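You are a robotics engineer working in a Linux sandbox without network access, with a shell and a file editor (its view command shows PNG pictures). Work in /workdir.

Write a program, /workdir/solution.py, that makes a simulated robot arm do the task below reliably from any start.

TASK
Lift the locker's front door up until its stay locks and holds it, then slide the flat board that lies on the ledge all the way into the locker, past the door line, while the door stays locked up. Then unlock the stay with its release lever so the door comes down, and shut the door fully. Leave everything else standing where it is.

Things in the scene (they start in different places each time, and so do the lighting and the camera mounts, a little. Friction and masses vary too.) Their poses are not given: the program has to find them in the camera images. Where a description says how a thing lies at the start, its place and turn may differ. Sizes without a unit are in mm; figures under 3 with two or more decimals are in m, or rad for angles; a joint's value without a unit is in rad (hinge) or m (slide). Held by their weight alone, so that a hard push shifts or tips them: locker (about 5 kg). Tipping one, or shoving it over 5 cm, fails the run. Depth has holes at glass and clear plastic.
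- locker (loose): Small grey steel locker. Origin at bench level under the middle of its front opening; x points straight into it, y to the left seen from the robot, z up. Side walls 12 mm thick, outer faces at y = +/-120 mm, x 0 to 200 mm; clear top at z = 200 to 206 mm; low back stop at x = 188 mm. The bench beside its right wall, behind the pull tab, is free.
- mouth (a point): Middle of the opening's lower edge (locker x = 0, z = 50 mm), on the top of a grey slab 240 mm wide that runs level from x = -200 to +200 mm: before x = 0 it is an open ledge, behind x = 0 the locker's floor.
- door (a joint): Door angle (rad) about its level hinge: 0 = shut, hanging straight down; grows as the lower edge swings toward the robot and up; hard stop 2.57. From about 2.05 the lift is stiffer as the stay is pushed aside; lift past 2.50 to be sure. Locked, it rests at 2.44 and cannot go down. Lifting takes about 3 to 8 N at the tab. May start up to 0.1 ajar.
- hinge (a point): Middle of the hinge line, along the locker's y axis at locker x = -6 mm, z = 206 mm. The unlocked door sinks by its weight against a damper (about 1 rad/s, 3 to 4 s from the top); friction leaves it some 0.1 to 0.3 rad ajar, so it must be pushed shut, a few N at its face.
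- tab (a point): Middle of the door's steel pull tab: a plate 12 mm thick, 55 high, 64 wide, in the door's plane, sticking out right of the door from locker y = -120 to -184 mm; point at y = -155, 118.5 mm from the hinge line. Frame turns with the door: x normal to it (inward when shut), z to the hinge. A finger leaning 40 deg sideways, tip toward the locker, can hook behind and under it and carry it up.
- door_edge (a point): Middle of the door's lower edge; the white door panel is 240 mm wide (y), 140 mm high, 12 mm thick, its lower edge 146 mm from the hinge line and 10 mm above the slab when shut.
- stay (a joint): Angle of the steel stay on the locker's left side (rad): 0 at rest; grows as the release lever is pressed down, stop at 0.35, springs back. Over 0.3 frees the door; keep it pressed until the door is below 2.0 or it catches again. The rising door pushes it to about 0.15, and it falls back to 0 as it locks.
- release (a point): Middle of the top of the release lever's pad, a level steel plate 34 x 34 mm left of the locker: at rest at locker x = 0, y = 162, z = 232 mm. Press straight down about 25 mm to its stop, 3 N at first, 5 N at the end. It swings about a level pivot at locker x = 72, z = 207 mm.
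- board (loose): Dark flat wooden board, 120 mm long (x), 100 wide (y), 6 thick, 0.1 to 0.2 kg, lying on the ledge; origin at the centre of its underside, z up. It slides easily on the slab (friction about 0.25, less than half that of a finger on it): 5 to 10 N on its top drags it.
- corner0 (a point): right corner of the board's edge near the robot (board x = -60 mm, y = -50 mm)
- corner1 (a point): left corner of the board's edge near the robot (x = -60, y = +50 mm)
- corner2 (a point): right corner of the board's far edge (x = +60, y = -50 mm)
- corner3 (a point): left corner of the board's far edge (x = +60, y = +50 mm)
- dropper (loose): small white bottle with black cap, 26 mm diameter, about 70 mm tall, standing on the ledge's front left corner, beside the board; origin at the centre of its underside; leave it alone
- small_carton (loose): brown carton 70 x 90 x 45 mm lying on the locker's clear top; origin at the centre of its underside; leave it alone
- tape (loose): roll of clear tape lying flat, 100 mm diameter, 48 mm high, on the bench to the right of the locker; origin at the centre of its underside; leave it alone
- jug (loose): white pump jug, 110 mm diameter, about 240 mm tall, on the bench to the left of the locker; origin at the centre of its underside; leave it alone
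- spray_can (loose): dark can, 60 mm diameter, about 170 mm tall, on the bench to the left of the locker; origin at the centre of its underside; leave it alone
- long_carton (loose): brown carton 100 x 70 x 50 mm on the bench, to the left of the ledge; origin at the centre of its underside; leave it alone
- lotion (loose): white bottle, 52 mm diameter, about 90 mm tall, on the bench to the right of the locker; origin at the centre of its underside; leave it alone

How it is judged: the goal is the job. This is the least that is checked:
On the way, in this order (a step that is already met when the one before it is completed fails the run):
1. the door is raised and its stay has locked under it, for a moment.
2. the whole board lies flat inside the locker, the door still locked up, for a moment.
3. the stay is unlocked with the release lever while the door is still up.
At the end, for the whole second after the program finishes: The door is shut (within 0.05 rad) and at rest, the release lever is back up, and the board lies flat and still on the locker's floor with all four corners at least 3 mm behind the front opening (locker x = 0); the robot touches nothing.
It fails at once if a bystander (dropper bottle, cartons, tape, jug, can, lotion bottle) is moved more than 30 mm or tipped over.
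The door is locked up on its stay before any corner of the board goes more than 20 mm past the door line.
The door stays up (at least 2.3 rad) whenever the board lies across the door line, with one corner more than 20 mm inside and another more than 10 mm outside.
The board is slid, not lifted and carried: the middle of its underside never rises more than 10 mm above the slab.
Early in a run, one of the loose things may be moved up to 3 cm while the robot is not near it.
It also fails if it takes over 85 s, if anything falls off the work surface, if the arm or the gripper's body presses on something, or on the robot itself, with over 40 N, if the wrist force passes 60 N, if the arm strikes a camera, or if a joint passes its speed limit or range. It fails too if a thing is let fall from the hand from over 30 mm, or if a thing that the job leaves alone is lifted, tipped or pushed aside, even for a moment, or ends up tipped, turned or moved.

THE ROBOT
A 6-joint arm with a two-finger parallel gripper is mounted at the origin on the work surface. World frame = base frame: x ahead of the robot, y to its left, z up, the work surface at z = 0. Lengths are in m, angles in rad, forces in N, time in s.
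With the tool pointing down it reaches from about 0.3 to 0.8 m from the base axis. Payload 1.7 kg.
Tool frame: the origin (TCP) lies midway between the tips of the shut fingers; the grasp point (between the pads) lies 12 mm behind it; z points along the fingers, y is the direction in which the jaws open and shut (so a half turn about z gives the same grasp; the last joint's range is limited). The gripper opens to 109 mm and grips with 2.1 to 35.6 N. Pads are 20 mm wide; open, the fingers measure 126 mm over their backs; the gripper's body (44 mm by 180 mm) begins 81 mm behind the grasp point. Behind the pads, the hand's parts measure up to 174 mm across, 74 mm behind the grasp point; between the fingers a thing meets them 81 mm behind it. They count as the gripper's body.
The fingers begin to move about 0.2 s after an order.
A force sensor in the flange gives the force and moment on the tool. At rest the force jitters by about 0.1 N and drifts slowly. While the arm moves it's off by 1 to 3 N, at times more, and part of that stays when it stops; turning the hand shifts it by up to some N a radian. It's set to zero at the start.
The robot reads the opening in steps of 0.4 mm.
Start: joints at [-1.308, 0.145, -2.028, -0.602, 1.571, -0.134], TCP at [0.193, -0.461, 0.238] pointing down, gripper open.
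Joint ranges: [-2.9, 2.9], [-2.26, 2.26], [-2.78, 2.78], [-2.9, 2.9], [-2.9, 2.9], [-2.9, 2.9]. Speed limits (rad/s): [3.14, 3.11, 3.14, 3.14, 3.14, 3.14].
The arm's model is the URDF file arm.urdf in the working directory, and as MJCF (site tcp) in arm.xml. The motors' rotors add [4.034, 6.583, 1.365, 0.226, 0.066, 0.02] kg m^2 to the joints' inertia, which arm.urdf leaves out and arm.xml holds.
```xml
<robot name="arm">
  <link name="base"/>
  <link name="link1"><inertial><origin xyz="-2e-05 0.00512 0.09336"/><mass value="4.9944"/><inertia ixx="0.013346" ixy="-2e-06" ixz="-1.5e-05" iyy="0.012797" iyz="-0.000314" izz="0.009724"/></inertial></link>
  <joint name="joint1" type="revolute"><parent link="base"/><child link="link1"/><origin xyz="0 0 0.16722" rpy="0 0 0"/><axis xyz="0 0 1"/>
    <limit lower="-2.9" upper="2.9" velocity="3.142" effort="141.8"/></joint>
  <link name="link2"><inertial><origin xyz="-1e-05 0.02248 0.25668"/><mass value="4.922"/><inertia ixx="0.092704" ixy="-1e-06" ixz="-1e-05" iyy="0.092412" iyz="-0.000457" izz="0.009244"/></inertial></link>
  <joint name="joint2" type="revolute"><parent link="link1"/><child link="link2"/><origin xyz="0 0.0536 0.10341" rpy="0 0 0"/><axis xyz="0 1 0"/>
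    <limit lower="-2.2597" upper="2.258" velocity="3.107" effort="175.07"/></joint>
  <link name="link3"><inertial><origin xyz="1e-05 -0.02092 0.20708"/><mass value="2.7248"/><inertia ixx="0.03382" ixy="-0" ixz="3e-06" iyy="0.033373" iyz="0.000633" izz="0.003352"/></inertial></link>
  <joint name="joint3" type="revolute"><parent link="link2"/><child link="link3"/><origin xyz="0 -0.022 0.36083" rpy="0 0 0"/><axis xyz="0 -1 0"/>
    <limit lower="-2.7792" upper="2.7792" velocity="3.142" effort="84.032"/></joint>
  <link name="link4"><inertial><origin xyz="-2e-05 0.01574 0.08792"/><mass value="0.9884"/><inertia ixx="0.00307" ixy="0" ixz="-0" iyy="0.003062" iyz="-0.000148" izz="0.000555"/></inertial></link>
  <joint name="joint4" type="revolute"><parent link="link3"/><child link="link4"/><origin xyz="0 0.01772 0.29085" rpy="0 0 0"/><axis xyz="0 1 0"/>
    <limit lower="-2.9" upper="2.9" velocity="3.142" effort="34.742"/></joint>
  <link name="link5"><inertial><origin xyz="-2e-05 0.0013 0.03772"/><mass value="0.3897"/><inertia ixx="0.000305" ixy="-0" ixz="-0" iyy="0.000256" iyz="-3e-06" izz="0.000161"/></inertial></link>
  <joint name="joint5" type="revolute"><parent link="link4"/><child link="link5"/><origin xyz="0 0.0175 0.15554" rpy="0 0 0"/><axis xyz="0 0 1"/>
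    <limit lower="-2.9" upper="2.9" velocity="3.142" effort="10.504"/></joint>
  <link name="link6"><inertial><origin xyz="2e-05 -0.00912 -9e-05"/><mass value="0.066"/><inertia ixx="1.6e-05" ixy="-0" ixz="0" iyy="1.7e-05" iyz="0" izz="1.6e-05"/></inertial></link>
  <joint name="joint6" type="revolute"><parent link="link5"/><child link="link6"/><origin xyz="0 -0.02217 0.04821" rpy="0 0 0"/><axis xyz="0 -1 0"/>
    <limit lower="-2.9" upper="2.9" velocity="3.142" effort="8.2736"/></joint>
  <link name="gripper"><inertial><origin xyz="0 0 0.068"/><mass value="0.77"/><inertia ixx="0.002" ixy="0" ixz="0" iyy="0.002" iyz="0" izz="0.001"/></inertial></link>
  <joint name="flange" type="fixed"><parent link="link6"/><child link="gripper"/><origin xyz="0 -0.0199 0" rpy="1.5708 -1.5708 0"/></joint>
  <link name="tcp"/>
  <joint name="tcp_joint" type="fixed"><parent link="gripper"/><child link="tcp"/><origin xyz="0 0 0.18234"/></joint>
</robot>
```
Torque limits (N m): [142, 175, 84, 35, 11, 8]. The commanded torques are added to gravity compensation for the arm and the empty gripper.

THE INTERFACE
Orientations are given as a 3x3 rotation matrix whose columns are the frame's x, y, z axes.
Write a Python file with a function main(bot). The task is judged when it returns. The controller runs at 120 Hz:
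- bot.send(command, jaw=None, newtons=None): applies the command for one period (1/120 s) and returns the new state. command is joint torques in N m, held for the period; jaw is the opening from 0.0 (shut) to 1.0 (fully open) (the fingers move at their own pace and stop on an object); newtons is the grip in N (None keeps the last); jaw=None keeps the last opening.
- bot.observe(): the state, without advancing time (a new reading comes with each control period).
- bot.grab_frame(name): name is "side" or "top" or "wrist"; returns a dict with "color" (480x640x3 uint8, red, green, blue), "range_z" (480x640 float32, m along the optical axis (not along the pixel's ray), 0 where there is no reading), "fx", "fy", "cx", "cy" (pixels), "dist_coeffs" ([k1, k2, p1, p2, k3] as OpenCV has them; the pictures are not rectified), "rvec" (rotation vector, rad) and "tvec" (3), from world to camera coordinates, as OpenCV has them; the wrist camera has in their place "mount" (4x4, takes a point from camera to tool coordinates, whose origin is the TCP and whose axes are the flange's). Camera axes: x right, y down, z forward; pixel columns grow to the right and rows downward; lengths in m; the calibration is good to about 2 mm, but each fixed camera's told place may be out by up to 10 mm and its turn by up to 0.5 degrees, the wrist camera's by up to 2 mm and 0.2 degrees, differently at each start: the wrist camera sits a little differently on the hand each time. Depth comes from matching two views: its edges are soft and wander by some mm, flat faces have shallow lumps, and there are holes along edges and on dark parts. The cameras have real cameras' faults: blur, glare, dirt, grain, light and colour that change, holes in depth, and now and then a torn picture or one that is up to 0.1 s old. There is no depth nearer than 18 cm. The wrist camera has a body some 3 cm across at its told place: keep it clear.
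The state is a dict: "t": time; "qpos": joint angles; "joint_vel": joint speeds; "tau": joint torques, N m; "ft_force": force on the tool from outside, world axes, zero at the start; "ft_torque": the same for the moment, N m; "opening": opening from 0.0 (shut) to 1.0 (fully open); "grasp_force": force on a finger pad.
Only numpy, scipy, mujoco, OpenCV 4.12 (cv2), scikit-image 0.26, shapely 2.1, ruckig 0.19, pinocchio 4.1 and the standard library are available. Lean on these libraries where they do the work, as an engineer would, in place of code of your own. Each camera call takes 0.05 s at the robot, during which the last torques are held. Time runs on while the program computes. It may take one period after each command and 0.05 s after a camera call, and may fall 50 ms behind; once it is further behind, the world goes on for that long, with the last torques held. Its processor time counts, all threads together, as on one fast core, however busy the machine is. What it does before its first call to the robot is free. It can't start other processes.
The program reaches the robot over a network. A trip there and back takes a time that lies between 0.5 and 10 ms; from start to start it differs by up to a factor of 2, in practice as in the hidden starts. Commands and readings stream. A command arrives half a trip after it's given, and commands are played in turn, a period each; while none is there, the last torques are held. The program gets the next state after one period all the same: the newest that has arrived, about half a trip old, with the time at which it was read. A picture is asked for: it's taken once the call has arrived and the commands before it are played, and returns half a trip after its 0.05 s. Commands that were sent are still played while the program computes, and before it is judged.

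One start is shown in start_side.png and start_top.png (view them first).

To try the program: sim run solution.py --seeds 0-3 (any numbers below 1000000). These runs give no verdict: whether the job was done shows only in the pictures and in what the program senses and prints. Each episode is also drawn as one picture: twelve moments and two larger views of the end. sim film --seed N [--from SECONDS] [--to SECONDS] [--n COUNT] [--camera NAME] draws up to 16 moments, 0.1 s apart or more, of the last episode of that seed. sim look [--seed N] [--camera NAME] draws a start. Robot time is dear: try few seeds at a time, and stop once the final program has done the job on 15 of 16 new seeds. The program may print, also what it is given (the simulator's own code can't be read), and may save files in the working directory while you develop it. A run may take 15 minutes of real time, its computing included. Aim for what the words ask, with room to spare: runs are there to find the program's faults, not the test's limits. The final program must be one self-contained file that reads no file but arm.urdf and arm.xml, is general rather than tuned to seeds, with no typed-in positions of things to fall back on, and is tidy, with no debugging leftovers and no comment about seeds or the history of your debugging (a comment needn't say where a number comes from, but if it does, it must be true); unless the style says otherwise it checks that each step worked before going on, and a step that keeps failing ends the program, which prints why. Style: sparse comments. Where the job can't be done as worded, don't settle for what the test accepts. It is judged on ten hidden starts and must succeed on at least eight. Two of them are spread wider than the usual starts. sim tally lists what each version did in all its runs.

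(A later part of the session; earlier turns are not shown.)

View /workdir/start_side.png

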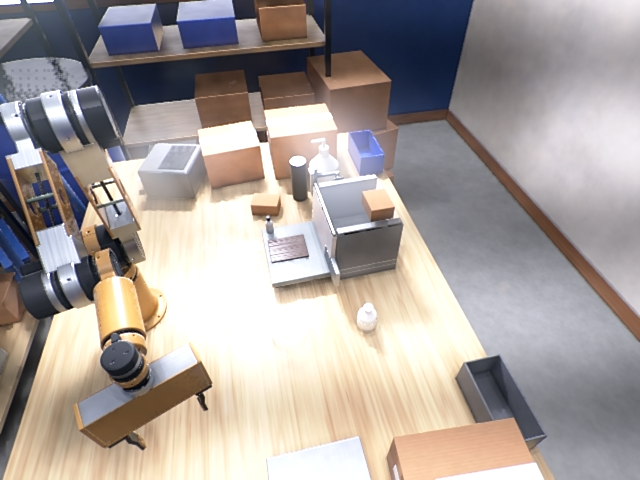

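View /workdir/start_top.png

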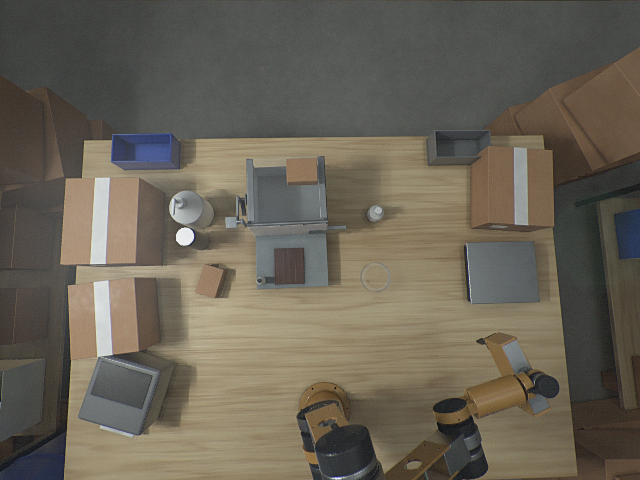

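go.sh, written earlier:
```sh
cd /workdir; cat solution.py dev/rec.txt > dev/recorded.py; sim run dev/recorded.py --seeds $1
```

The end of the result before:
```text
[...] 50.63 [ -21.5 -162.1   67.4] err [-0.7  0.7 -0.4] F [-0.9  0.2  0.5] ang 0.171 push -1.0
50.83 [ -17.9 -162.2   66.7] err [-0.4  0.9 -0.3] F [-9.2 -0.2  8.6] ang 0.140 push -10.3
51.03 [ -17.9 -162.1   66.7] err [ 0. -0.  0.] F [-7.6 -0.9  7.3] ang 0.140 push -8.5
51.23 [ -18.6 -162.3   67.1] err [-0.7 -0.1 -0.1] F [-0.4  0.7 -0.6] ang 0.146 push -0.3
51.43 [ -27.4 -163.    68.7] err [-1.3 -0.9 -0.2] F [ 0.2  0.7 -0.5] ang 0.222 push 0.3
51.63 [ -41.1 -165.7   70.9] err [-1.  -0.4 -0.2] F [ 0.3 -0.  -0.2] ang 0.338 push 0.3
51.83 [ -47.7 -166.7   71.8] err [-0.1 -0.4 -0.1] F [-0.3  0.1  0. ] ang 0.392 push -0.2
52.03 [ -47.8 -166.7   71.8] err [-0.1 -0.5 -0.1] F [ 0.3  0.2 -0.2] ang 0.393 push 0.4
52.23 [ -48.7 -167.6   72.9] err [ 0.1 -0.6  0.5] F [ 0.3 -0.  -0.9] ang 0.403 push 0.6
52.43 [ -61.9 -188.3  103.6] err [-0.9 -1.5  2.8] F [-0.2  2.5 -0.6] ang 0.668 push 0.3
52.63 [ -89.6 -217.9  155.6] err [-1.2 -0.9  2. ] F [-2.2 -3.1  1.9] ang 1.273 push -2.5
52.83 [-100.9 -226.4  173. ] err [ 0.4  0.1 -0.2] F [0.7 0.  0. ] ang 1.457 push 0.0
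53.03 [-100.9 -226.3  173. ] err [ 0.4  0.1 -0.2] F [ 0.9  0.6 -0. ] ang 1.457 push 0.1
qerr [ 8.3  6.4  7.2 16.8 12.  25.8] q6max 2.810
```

```bash
cd /workdir; cat > /tmp/e.py <<'E'
import sys;sys.path.insert(0,'/workdir/dev');from ed import edit
edit(('    def plan_drag','        best, room = None'),'''    def plan_drag(self, sides):
        """Path of the contact point and the roomiest hand attitude for the next stroke.

        A board still outside is pulled from ahead of its centre, which straightens it. The last
        stretch is dragged from its rear edge, off centre by as much as turns it square.
        """
        board, rear = self.board, BOARD_HALF[0] - DRAG_INSET
        if board.centre[0] < -0.03:
            start, end_y = board.centre + board.R @ [0.03, 0], 0.0
        else:
            growth = np.expm1(max(DRAG_END + rear - board.centre[0], 0.01) / TURN_LENGTH)
            start = board.centre + board.R @ [-rear, np.clip(0.8 * rear * board.yaw * (1 + 1 / growth), -0.034, 0.034)]
            end_y = np.clip(start[1], -0.008, 0.008)
        s = np.linspace(0, 1, 13)
        path = np.c_[start[0] + s * (DRAG_END - start[0]), end_y + (start[1] - end_y) * (1 - s) ** 2,
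                     np.full(len(s), BOARD_TOP)]
''',
'HOOK_LAG = 0.21','HOOK_LAG = 0.15  # the fingers\' centre trails the door by this angle',
'DRAG_FORCE, DRAG_INSET, DRAG_END = 8.0, 0.012, 0.035','DRAG_FORCE, DRAG_INSET, DRAG_END = 8.0, 0.012, 0.035\nTURN_LENGTH = 0.15  # a board dragged from its rear swings out e-fold over this distance',
'PAD = np.array([0.0, 0.162, 0.232])','PAD = np.array([0.0, 0.162, 0.232])\nPIVOT = np.array([0.072, 0.162, 0.207])',
'''DOOR_STOP - HOOK_LAG + 0.1, 5)[1:]], 0.02,
                       until=lambda: self.hook_push() > 11)''','''stop + 0.1, 5)[1:]], 0.022,
                       until=lambda: self.hook_push() > (8.5 if self.hook_angle() > stop - 0.06 else 13))''',
'        start = self.locker.door - 0.32\n','        start, stop = self.locker.door - 0.32, DOOR_STOP - HOOK_LAG\n',
'/ 3000','/ 4000','DT / 0.15','DT / 0.35','DT / 1.2','DT / 0.9','round(0.6 / DT)','round(0.15 / DT)',
'for _ in range(3):\n            self.travel([self.drag_joints','for _ in range(4):\n            self.travel([self.drag_joints',
'for back in (0.05, 0.03, 0.01)]','for back in (0.045, 0.025, 0.01)]',
'''        self.travel([wide, beside])
''','''        self.travel([wide, beside, self.drag_joints(path[0], style, 0.06)], fingers=False)
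''',
('    def release_door','            for _ in range(4):\n                self.arm.hold(0.7)'),'''    def release_door(self):
        R, rest = self.release_attitude(), PAD + [-0.003, 0, 0.002]
        self.travel([self.locker.joints(rest + 0.01 * UP, R)])
        self.arm.tare()
        try:
            arc = [(PIVOT + rot_y(-a) @ (rest - PIVOT), R) for a in np.linspace(0, 0.4, 6)]
            self.trace(arc, 0.02, until=lambda: self.force()[2] > (8.5 if self.tip()[2] < 0.212 else 14))
''','self.arm.hold(0.7)','self.arm.hold(0.4)',
'''np.linspace(start, 0.1, 6)[1:]], 0.025,
                       until=lambda: self.hook_push() < -7)''','''np.linspace(start, 0.06, 6)[1:]], 0.022,
                       until=lambda: self.hook_push() < (-5 if self.hook_angle() < HOOK_LAG + 0.04 else -10))''',
'start = self.locker.door + 0.42','start = self.locker.door + 0.34',
)
s=open('/workdir/dev/dry.py').read()
s=s.replace("(.07,0),(.09,0)][ph['b']-1+(ph['b']>1)*(1-twice)]),by)","(.005,-by*.015),(.09,0)][ph['b']-1]),by/ph['b'])").replace("ph['gap']=J.clearance.least([J.drag_joints(p,style) for p in path],False)","ph['gap']=min(ph.get('gap',1),J.clearance.least([J.drag_joints(p,style) for p in path],False))").replace("w[0]<.015","w[0]<.0115")
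open('/workdir/dev/dry.py','w').write(s)
E
python /tmp/e.py; python dev/dry.py 1 24 | grep -v trying
```

```text
[ 0.616  0.162 -0.228] [-0.087 -0.015] -0.09 t54 (-1, -6, 41, 0.3) 14 [ 0.14   0.707 -0.693] ok [(0.007, 0.0, 'shut_door', 13)]
[ 0.621 -0.17   0.162] [-0.103 -0.014] 0.35 t60 (1, 12, 41, 0.3) 11 [ 0.163  0.574 -0.803] ok [(0.011, 0.0, 'slide_board', 8), (0.007, 0.0, 'shut_door', 13)]
[ 0.571 -0.035 -0.19 ] [-0.115  0.014] -0.26 t55 (-1, 0, 47, 0.3) 13 [ 0.14   0.707 -0.693] ok [(0.011, 0.0, 'slide_board', 6), (0.011, 0.01, 'slide_board', 8), (0.007, 0.01, 'shut_door', 13)]
[0.67  0.081 0.026] [-0.114 -0.025] 0.56 t61 (1, 6, 47, 0.3) 13 [ 0.14   0.707 -0.693] ok [(0.008, 0.01, 'slide_board', 4), (0.008, 0.0, 'slide_board', 5), (0.011, 0.01, 'slide_board', 6), (0.011, 0.01, 'slide_board', 8), (0.007, 0.01, 'shut_door', 13)]
[0.63  0.1   0.072] [-0.088 -0.032] 0.03 t60 (1, 0, 47, 0.3) 14 [ 0.14   0.707 -0.693] ok [(0.007, 0.0, 'shut_door', 13)]
[0.632 0.127 0.059] [-0.115  0.02 ] 0.01 t54 (-1, 6, 47, 0.3) 13 [ 0.14   0.707 -0.693] ok [(0.011, 0.01, 'slide_board', 6), (0.011, 0.0, 'slide_board', 8), (0.007, 0.0, 'shut_door', 13)]
[0.573 0.115 0.117] [-0.094 -0.023] 0.36 t59 (1, 0, 47, 0.3) 14 [ 0.14   0.707 -0.693] ok [(0.007, 0.0, 'shut_door', 13)]
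[0.658 0.13  0.241] [-0.106 -0.017] -0.59 t60 (1, -6, 44, 0.3) 15 [ 0.14   0.707 -0.693] ok [(0.007, 0.01, 'shut_door', 13)]
[ 0.655 -0.079 -0.182] [-0.099  0.017] 0.56 t58 (1, 6, 47, 0.3) 15 [ 0.14   0.707 -0.693] ok [(0.007, 0.0, 'slide_board', 4), (0.007, 0.0, 'slide_board', 5), (0.007, 0.0, 'shut_door', 13)]
[ 0.662 -0.028  0.057] [-0.124  0.009] 0.5 t60 (1, 0, 44, 0.3) 16 [ 0.14   0.707 -0.693] ok [(0.007, 0.01, 'shut_door', 13)]
[ 0.634 -0.092  0.172] [-0.117  0.019] -0.52 t61 (1, 0, 41, 0.3) 14 [ 0.14   0.707 -0.693] ok [(0.007, 0.01, 'shut_door', 13)]
[ 0.6   -0.066  0.122] [-0.118 -0.009] -0.59 t60 (1, 0, 44, 0.3) 14 [ 0.14   0.707 -0.693] ok [(0.007, 0.01, 'shut_door', 13)]
[ 0.568  0.048 -0.077] [-0.096  0.008] -0.08 t54 (-1, 6, 47, 0.3) 13 [ 0.14   0.707 -0.693] ok [(0.007, 0.01, 'shut_door', 13)]
[ 0.652 -0.057  0.028] [-0.117  0.03 ] -0.31 t59 (1, -6, 44, 0.3) 16 [ 0.14   0.707 -0.693] ok [(0.007, 0.01, 'shut_door', 13)]
[0.586 0.095 0.127] [-0.12  -0.011] -0.09 t58 (1, 0, 47, 0.3) 15 [ 0.14   0.707 -0.693] ok [(0.007, 0.01, 'shut_door', 13)]
[0.625 0.122 0.145] [-0.11  -0.006] -0.16 t59 (1, 0, 47, 0.3) 15 [ 0.14   0.707 -0.693] ok [(0.007, 0.01, 'shut_door', 13)]
[ 0.589 -0.067 -0.12 ] [-0.102  0.028] 0.33 t59 (1, 0, 47, 0.3) 15 [ 0.14   0.707 -0.693] ok [(0.007, 0.01, 'shut_door', 13)]
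[0.627 0.15  0.121] [-0.105 -0.03 ] -0.01 t54 (-1, 0, 47, 0.3) 13 [ 0.14   0.707 -0.693] ok [(0.011, 0.01, 'slide_board', 6), (0.011, 0.01, 'slide_board', 8), (0.007, 0.01, 'shut_door', 13)]
[ 0.616  0.103 -0.131] [-0.094 -0.001] -0.42 t54 (-1, 0, 41, 0.3) 13 [ 0.14   0.707 -0.693] ok [(0.011, 0.0, 'slide_board', 6), (0.011, 0.0, 'slide_board', 8), (0.007, 0.0, 'shut_door', 13)]
[ 0.59   0.125 -0.24 ] [-0.096 -0.023] -0.13 t54 (-1, -6, 41, 0.3) 14 [ 0.14   0.707 -0.693] ok [(0.007, 0.0, 'shut_door', 13)]
[0.602 0.171 0.08 ] [-0.097 -0.001] -0.23 t53 (-1, 0, 44, 0.3) 10 [ 0.14   0.707 -0.693] ok [(0.01, 0.0, 'slide_board', 6), (0.01, 0.0, 'slide_board', 8), (0.007, 0.0, 'shut_door', 13)]
[0.579 0.176 0.165] [-0.111  0.007] -0.14 t53 (-1, 0, 47, 0.3) 12 [ 0.14   0.707 -0.693] ok [(0.007, 0.0, 'shut_door', 13)]
[ 0.557 -0.002  0.302] [-0.114  0.014] -0.07 t59 (1, 6, 47, 0.3) 14 [ 0.071  0.707 -0.704] ok [(0.01, 0.01, 'shut_door', 13)]
[ 0.557 -0.071  0.319] [-0.115  0.02 ] 0.13 t61 (1, 6, 50, 0.3) 13 [ 0.     0.707 -0.707] ok []
```

```bash
cd /workdir; cat > /tmp/e.py <<'E'
import sys;sys.path.insert(0,'/workdir/dev');from ed import edit
edit('self.drag_joints(path[0], style, 0.06)], fingers=False)','self.drag_joints(path[0], style, 0.03)])',
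'for back in (0.045, 0.025, 0.01)]','for back in (0.028, 0.01)]')
E
python /tmp/e.py; python dev/dry.py 1 10 | grep -v trying; sh dev/go.sh 2-4; sim tally | tail -3
```

```text
[ 0.616  0.162 -0.228] [-0.087 -0.015] -0.09 t54 (-1, -6, 41, 0.3) 14 [ 0.14   0.707 -0.693] ok [(0.007, 0.01, 'shut_door', 13)]
[ 0.621 -0.17   0.162] [-0.103 -0.014] 0.35 t60 (1, 12, 41, 0.3) 11 [ 0.163  0.574 -0.803] ok [(0.011, 0.0, 'slide_board', 8), (0.007, 0.0, 'shut_door', 13)]
[ 0.571 -0.035 -0.19 ] [-0.115  0.014] -0.26 t55 (-1, 0, 47, 0.3) 13 [ 0.14   0.707 -0.693] ok [(0.011, 0.0, 'slide_board', 6), (0.011, 0.0, 'slide_board', 8), (0.007, 0.0, 'shut_door', 13)]
[0.67  0.081 0.026] [-0.114 -0.025] 0.56 t59 (1, 6, 47, 0.3) 13 [ 0.14   0.707 -0.693] ok [(0.011, 0.01, 'slide_board', 6), (0.011, 0.01, 'slide_board', 8), (0.007, 0.01, 'shut_door', 13)]
[0.63  0.1   0.072] [-0.088 -0.032] 0.03 t58 (1, 0, 47, 0.3) 14 [ 0.14   0.707 -0.693] ok [(0.007, 0.01, 'shut_door', 13)]
[0.632 0.127 0.059] [-0.115  0.02 ] 0.01 t54 (-1, 6, 47, 0.3) 13 [ 0.14   0.707 -0.693] ok [(0.011, 0.0, 'slide_board', 6), (0.011, 0.0, 'slide_board', 8), (0.007, 0.0, 'shut_door', 13)]
[0.573 0.115 0.117] [-0.094 -0.023] 0.36 t59 (1, 0, 47, 0.3) 14 [ 0.14   0.707 -0.693] ok [(0.007, 0.01, 'shut_door', 13)]
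[0.658 0.13  0.241] [-0.106 -0.017] -0.59 t59 (1, -6, 44, 0.3) 15 [ 0.14   0.707 -0.693] ok [(0.007, 0.01, 'shut_door', 13)]
[ 0.655 -0.079 -0.182] [-0.099  0.017] 0.56 t58 (1, 6, 47, 0.3) 15 [ 0.14   0.707 -0.693] ok [(0.007, 0.0, 'shut_door', 13)]
[ 0.662 -0.028  0.057] [-0.124  0.009] 0.5 t59 (1, 0, 44, 0.3) 16 [ 0.14   0.707 -0.693] ok [(0.007, 0.01, 'shut_door', 13)]
seed 2: ran (54.5 s, 0.65 s of it while the program computed)
  peaks (forces smoothed over 0.04 s; joint_speed as a share of its limit): {'wrist_N': 10.73, 'joint_speed': 0.62}
  printed:
    2.4 fit_locker [ 0.6198 -0.0072 -0.0034 -0.168   0.0734]
    3.7 fit_locker [ 0.6189 -0.0072 -0.0029 -0.1671  0.0675]
    16.2 door_seen 2.61
    16.6 fit_locker [ 0.6195 -0.0067 -0.0034 -0.1719  2.44  ]
    16.6 find_board [-0.125  0.001] -0.05 depth -0.188
    16.6 plan_drag (-1, 6, 47, 0.3)
    27.2 find_board [ 0.011 -0.001] -0.02 depth -0.050
    27.2 plan_drag (-1, 6, 47, 0.3)
    34.0 find_board [0.087 0.005] 0.09 depth 0.023
    42.2 door_seen 0.81
    46.4 door_seen 0.16
    46.9 fit_locker [ 0.6188 -0.0067 -0.0036 -0.1719  0.1508]
    52.9 fit_locker [ 6.186e-01 -6.600e-03 -3.200e-03 -1.711e-01  1.000e-04]
    Done: board 23 mm past the door line, door at 0.000 rad.
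    dev/logs/1799225967.22.pkl
seed 3: ran (61.68 s, 0.91 s of it while the program computed)
  peaks (forces smoothed over 0.04 s; joint_speed as a share of its limit): {'wrist_N': 10.49, 'joint_speed': 0.62}
  printed:
    2.7 fit_locker [ 6.197e-01  6.300e-02 -5.000e-04  3.440e-02  6.990e-02]
    4.0 fit_locker [ 6.199e-01  6.280e-02 -2.000e-04  3.260e-02  7.150e-02]
    16.3 door_seen 2.52
    16.7 fit_locker [ 6.196e-01  6.330e-02 -7.000e-04  2.910e-02  2.440e+00]
    16.7 find_board [-0.115 -0.037] -0.16 depth -0.182
    16.7 plan_drag (1, 0, 47, 0.3)
    32.0 find_board [ 0.009 -0.003] 0.10 depth -0.056
    32.0 plan_drag (1, 0, 47, 0.3)
    39.1 find_board [ 0.087 -0.011] -0.05 depth 0.024
    49.3 door_seen 1.05
    53.4 door_seen 0.24
    53.8 fit_locker [ 0.6194  0.0633 -0.0007  0.0298  0.1855]
    60.1 fit_locker [ 6.197e-01  6.310e-02 -5.000e-04  2.970e-02  7.000e-03]
    Done: board 24 mm past the door line, door at 0.007 rad.
    dev/logs/1799225978.16.pkl
seed 4: ran (56.12 s, 0.82 s of it while the program computed)
  peaks (forces smoothed over 0.04 s; joint_speed as a share of its limit): {'wrist_N': 10.39, 'joint_speed': 0.62}
  printed:
    2.5 fit_locker [ 0.6544  0.0445 -0.0025 -0.167   0.0942]
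    3.9 fit_locker [ 0.6542  0.0443 -0.0019 -0.1665  0.0964]
    16.5 door_seen 2.42
    16.9 fit_locker [ 0.6546  0.0447 -0.0027 -0.1689  2.44  ]
    16.9 find_board [-0.117 -0.057] 0.03 depth -0.179
    16.9 plan_drag (-1, 12, 44, 0.3)
    27.8 find_board [ 0.011 -0.007] 0.23 depth -0.059
    27.8 plan_drag (-1, 12, 44, 0.3)
    34.8 find_board [ 0.081 -0.025] -0.17 depth 0.013
    43.4 door_seen 0.94
    47.8 door_seen 0.28
    48.3 fit_locker [ 0.6543  0.0448 -0.0027 -0.1693  0.1784]
    54.6 fit_locker [ 0.6541  0.0444 -0.0024 -0.1685  0.0022]
    Done: board 13 mm past the door line, door at 0.002 rad.
    dev/logs/1799225967.18.pkl
seed 2 drawn, picture: /workdir/pics/film_26_2.png
seed 3 drawn, picture: /workdir/pics/film_26_3.png
seed 4 drawn, picture: /workdir/pics/film_26_4.png
3 run
version 4, dev/recorded.py: 1 runs, on seeds 1; peak wrist force 20 N, highest fall 0 mm, largest shift of a thing to be left alone 2 mm
version 5, dev/recorded.py: 3 runs, on seeds 2-4; peak wrist force 11 N, highest fall 0 mm, largest shift of a thing to be left alone 1 mm
The program as it stands hasn't run.
```

```bash
cd /workdir; cat > dev/ov.py <<'E'
from an import *
import sys
ims=[]
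for i in range(-int(sys.argv[1]),0):
    L,fr,ev=load(i);W=[f for f in fr if f['name']=='wrist'];row=[]
    t1=[b for n,a,b,p in ev if n=='drag'][-1];k=[j for j,f in enumerate(W) if f['t']>t1][0]
    for f in ([W[k-2],W[k-1],W[k],W[-1]] if len(sys.argv)>2 else [W[k]]):
        v=S.View(f,fk(f['q']),2);l=S.Locker(*f['locker']);im=f['color'][...,::-1].copy()
        def draw(P,c):
            uv=cv2.projectPoints((l.world(P)-v.eye)@v.R,np.zeros(3),np.zeros(3),v.K,v.distortion)[0];cv2.polylines(im,[np.round(uv*8).astype('i4')],True,c,1,cv2.LINE_AA,3)
        if f is not W[-1]:
            b=S.find_board(v,l);draw(np.c_[b.corners[[0,1,3,2]],[.056]*4],(0,255,0))
        draw(np.array([[0,-.108,.05],[0,.108,.05]]),(0,0,255));row.append(cv2.resize(im,None,fx=.75,fy=.75,interpolation=cv2.INTER_AREA))
    ims+=row
while len(ims)%4:ims.append(0*ims[0])
cv2.imwrite('/tmp/z.png',np.vstack([np.hstack(ims[i:i+4]) for i in range(0,len(ims),4)]))
E
python dev/ov.py 3 all; python dev/an.py -3 drag:20 release_door:20:1 | cut -c1-85
```

View /tmp/z.png

```text
drag
20.25 [-80.  -53.2  69.2] err [0.3 0.1 0.5] F [-0.4 -0.4 -0.2] ang 0.672 push -0.2
20.42 [-79.9 -53.2  69.2] err [0.2 0.1 0.5] F [ 0.1 -0.4  0.2] ang 0.672 push -0.1
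20.58 [-80.  -53.2  69.1] err [0.3 0.1 0.4] F [ 0.1 -0.5  0. ] ang 0.672 push 0.1
20.75 [-79.9 -53.2  68.5] err [ 0.2  0.1 -0.1] F [-0.3 -0.1 -0.2] ang 0.669 push -0.2
20.92 [-79.4 -53.2  66.5] err [-0.3  0.1 -0.5] F [-0.9 -0.5 -0.2] ang 0.657 push -0.6
21.08 [-79.5 -53.2  63.8] err [-0.2  0.1 -0.3] F [-1.2  0.1  0.1] ang 0.646 push -1.0
21.25 [-79.3 -53.2  62.6] err [-0.   0.  -0.2] F [-1.3 -0.3  2.7] ang 0.640 push -2.6
21.42 [-79.3 -53.2  62.4] err [ 0.   0.  -0.7] F [-1.  -0.1  4.4] ang 0.639 push -3.4
21.58 [-76.7 -50.9  62.6] err [-0.5 -0.8 -1.3] F [-3.2 -0.6  3.7] ang 0.626 push -4.8
21.75 [-70.7 -46.5  62.7] err [-0.4 -0.6 -1.4] F [-2.9 -1.1  4. ] ang 0.593 push -4.6
21.92 [-63.6 -41.4  62.8] err [-0.5 -0.2 -1.5] F [-2.7 -1.6  5.7] ang 0.553 push -5.3
22.08 [-57.7 -36.5  63. ] err [-0.5  0.  -1.3] F [-2.9 -1.4  6.6] ang 0.518 push -5.7
22.25 [-51.7 -31.7  63.1] err [-0.3  0.1 -1.2] F [-2.6 -0.2  6.4] ang 0.481 push -5.2
22.42 [-45.4 -27.1  63.3] err [-0.2  0.2 -1.1] F [-2.8 -1.2  7.1] ang 0.441 push -5.5
22.58 [-38.9 -22.7  63.5] err [-0.1  0.2 -1. ] F [-2.7 -2.2  7.5] ang 0.398 push -5.4
22.75 [-32.5 -18.5  63.7] err [-0.   0.2 -0.8] F [-4.5 -1.5  8.6] ang 0.354 push -7.2
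22.92 [-26.3 -14.8  63.9] err [ 0.1  0.1 -0.6] F [-3.  -1.9  7.8] ang 0.310 push -5.2
23.08 [-20.3 -11.5  64.1] err [ 0.1 -0.  -0.5] F [-4.6 -1.9  8.8] ang 0.266 push -6.8
23.25 [-14.3  -8.6  64.2] err [ 0.2 -0.1 -0.4] F [-4.3 -1.5  9.3] ang 0.221 push -6.3
23.42 [-8.4 -6.  64.4] err [ 0.2 -0.1 -0.3] F [-4.4 -1.1  8.1] ang 0.176 push -5.8
23.58 [-2.6 -3.9 64.6] err [ 0.2 -0.  -0.3] F [-4.  -1.6  8. ] ang 0.131 push -5.0
23.75 [ 3.1 -2.1 64.7] err [ 0.2  0.1 -0.2] F [-4.4 -1.1  8.7] ang 0.085 push -5.1
23.92 [ 8.8 -0.6 64.9] err [ 0.2  0.2 -0.1] F [-4.1 -1.6  8.1] ang 0.040 push -4.4
24.08 [14.4  0.4 65. ] err [ 0.1  0.6 -0.1] F [-4.1 -0.9  9.1] ang -0.005 push -4.0
24.25 [19.9  1.2 65.2] err [ 0.1  0.9 -0.1] F [-3.9 -0.8  8. ] ang -0.049 push -3.5
24.42 [25.4  1.9 65.3] err [ 0.   1.1 -0.1] F [-4.5 -0.5  7.8] ang -0.092 push -3.8
24.58 [30.8  2.5 65.4] err [ 0.   1.  -0.1] F [-5.1  0.1  8. ] ang -0.135 push -4.0
24.75 [36.   3.7 65.6] err [ 0.2  0.3 -0.1] F [-3.9 -0.8  8.1] ang -0.175 push -2.4
24.92 [40.6  4.8 65.6] err [ 0.3 -0.7 -0. ] F [-5.1 -1.2  8.3] ang -0.210 push -3.3
25.08 [42.7  5.2 65.7] err [ 0.2 -1.1  0.1] F [-5.  -0.5  8.7] ang -0.226 push -3.0
drag
28.99 [-36.2   7.4  70.7] err [-0.2  0.6 -0. ] F [-0.8  0.8  0.9] ang 0.405 push -1.1
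29.16 [-36.2   7.4  70.7] err [-0.2  0.6 -0. ] F [-0.3  0.9  1.1] ang 0.405 push -0.7
29.32 [-36.2   7.4  70.7] err [-0.2  0.6 -0.2] F [-0.2 -0.1 -0.3] ang 0.405 push -0.0
29.49 [-36.7   7.3  68.7] err [0.3 0.7 0.6] F [-0.2 -0.1 -0.7] ang 0.402 push 0.1
29.66 [-36.8   7.7  65.5] err [0.4 0.2 1.5] F [ 0.3 -1.  -0.9] ang 0.392 push 0.6
29.82 [-36.3   7.9  64.3] err [-0.1  0.1  0.3] F [-0.5 -1.   1.1] ang 0.385 push -0.8
29.99 [-36.1   8.   64.2] err [-0.  -0.  -0.4] F [-0.7 -1.3  2.1] ang 0.383 push -1.5
30.16 [-35.9   8.   63.9] err [ 0.  -0.  -0.7] F [-2.1 -1.4  5.8] ang 0.382 push -4.2
30.32 [-32.2   8.5  64. ] err [-0.3 -0.1 -0. ] F [-2.3  0.   3.8] ang 0.355 push -3.5
30.49 [-24.9  10.3  63.9] err [ 0.1 -1.3 -0.7] F [-1.9  0.7  6.1] ang 0.300 push -3.7
30.66 [-16.7  10.8  64.6] err [ 0.8 -1.9 -1.4] F [-1.6  0.3  3. ] ang 0.241 push -2.3
30.82 [-7.8 10.1 64.7] err [ 0.4 -1.2 -1.5] F [-2.4 -0.5  5.3] ang 0.172 push -3.3
30.99 [ 0.7  9.4 64.9] err [ 0.1 -0.6 -1.5] F [-3.4 -0.5  4.7] ang 0.105 push -3.8
31.16 [ 8.8  9.2 65.1] err [ 0.  -0.4 -1.5] F [-1.8 -0.3  6.6] ang 0.041 push -2.1
31.32 [16.4  9.1 65.2] err [ 0.  -0.3 -1.3] F [-3.3 -0.7  7.3] ang -0.020 push -3.2
31.49 [23.8  9.  65.4] err [ 0.1 -0.3 -1.2] F [-3.4 -0.4  7.2] ang -0.079 push -2.8
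31.66 [31.1  9.  65.5] err [ 0.2 -0.3 -1. ] F [-4.7 -0.2  8.6] ang -0.136 push -3.5
31.82 [37.9  8.9 65.6] err [ 0.2 -0.3 -0.9] F [-3.5 -0.6  8.8] ang -0.189 push -1.8
31.99 [42.3  8.9 65.7] err [-0.1 -0.3 -0.6] F [-3.2 -1.1 10. ] ang -0.223 push -1.0
32.16 [43.   9.  65.7] err [-0.1 -0.4 -0.4] F [-4.  -1.   8.6] ang -0.228 push -1.9
release_door
40.33 [ -3.4 162.1 244.1] err [ 0.4 -0.1 -0.1] F [ 0.1 -0.2  0.4] ang -3.103 push -0.
40.50 [ -3.  162.3 242.9] err [ 0.  -0.3 -0.2] F [ 0.3 -1.1 -0.2] ang -3.097 push -0.
40.67 [ -2.7 162.5 239.7] err [-0.1 -0.4  0.2] F [0.4 0.2 0.5] ang -3.091 push -0.4
40.83 [ -2.8 162.4 236.9] err [ 0.  -0.3  0. ] F [ 0.3 -0.5 -0.4] ang -3.090 push -0.
41.00 [ -2.8 162.4 235.5] err [-0.1 -0.4 -0.9] F [-3.3 -0.5  4.1] ang -3.090 push 3.5
41.17 [ -3.2 162.3 233.8] err [-0.  -0.4 -0.9] F [-4.7  1.3  4.4] ang -3.095 push 4.9
41.33 [ -3.8 162.2 231.8] err [-0.  -0.2 -0.6] F [-3.5  2.7  4. ] ang -3.103 push 3.6
41.50 [ -4.2 162.  229.9] err [-0.2  0.  -0.5] F [-2.6  2.5  2.6] ang -3.109 push 2.7
41.67 [ -4.6 161.7 228. ] err [-0.4  0.3 -0.4] F [-1.9  2.   3. ] ang -3.116 push 2.0
41.83 [ -5.  161.6 226. ] err [-0.4  0.4 -0.3] F [-1.1  2.8  2.6] ang -3.123 push 1.2
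42.00 [ -5.4 161.7 224.1] err [-0.5  0.3 -0.4] F [-1.7  0.4  4.9] ang -3.131 push 1.8
42.17 [ -5.9 161.8 221.9] err [-0.5  0.2 -0.3] F [-1.4  0.4  4.5] ang -3.139 push 1.4
42.33 [ -6.3 161.8 219.6] err [-0.5  0.2 -0.2] F [-0.6 -0.6  5. ] ang 3.135 push 0.6
42.50 [ -6.6 161.9 217.1] err [-0.5  0.1 -0.1] F [-0.3 -0.8  4.8] ang 3.127 push 0.2
42.67 [ -6.8 161.9 214.6] err [-0.5  0.1 -0.2] F [ 0.3 -1.6  5.3] ang 3.120 push -0.4
42.83 [ -7.  161.9 211.9] err [-0.6  0.1 -0.3] F [ 1.6 -0.9  4.9] ang 3.114 push -1.7
43.00 [ -6.6 162.  210.4] err [-0.   0.  -0.1] F [-3.2 -1.7  8.8] ang 3.121 push 3.0
43.17 [ -6.6 161.9 210.4] err [-0.  0. -0.] F [-3.4 -1.6  8.9] ang 3.121 push 3.2
43.33 [ -6.6 161.9 210.4] err [-0.  0. -0.] F [-2.8 -1.4  8.6] ang 3.121 push 2.7
43.56 [ -6.6 161.9 210.4] err [-0.1  0.   0. ] F [-3.2 -1.9  8.3] ang 3.122 push 3.1
43.73 [ -6.4 162.  215. ] err [-0.3  0.5  0.2] F [-3.4 -2.1  3.2] ang 3.129 push 3.4
43.89 [ -5.1 163.3 229.8] err [-1.5  0.8  0. ] F [ 2.4 -2.8  0.5] ang -3.130 push -2.
44.06 [ -6.3 165.9 245.8] err [-0.4  0.1  1.2] F [ 0.9  0.9 -1.1] ang 3.136 push -0.9
44.23 [ -6.9 167.4 261.7] err [0.3 0.4 1.5] F [-0.3 -0.7 -2.1] ang 3.130 push 0.3
44.39 [ -6.7 168.9 276. ] err [-0.   0.5  0.9] F [-0.7  0.5 -1.2] ang 3.134 push 0.8
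44.56 [ -6.4 170.3 289.2] err [-0.3  0.5  0.8] F [-0.7 -0.4 -0.3] ang 3.137 push 0.7
44.73 [ -6.2 171.3 298. ] err [-0.4  0.4  0.6] F [ 0.4  0.2 -0.8] ang 3.139 push -0.4
44.89 [ -6.1 171.4 300. ] err [-0.5  0.6  0.4] F [ 0.1  0.  -0.8] ang 3.140 push -0.1
qerr [ 8.1  6.5  8.5 13.2  8.7 25.9] q6max 2.828
```

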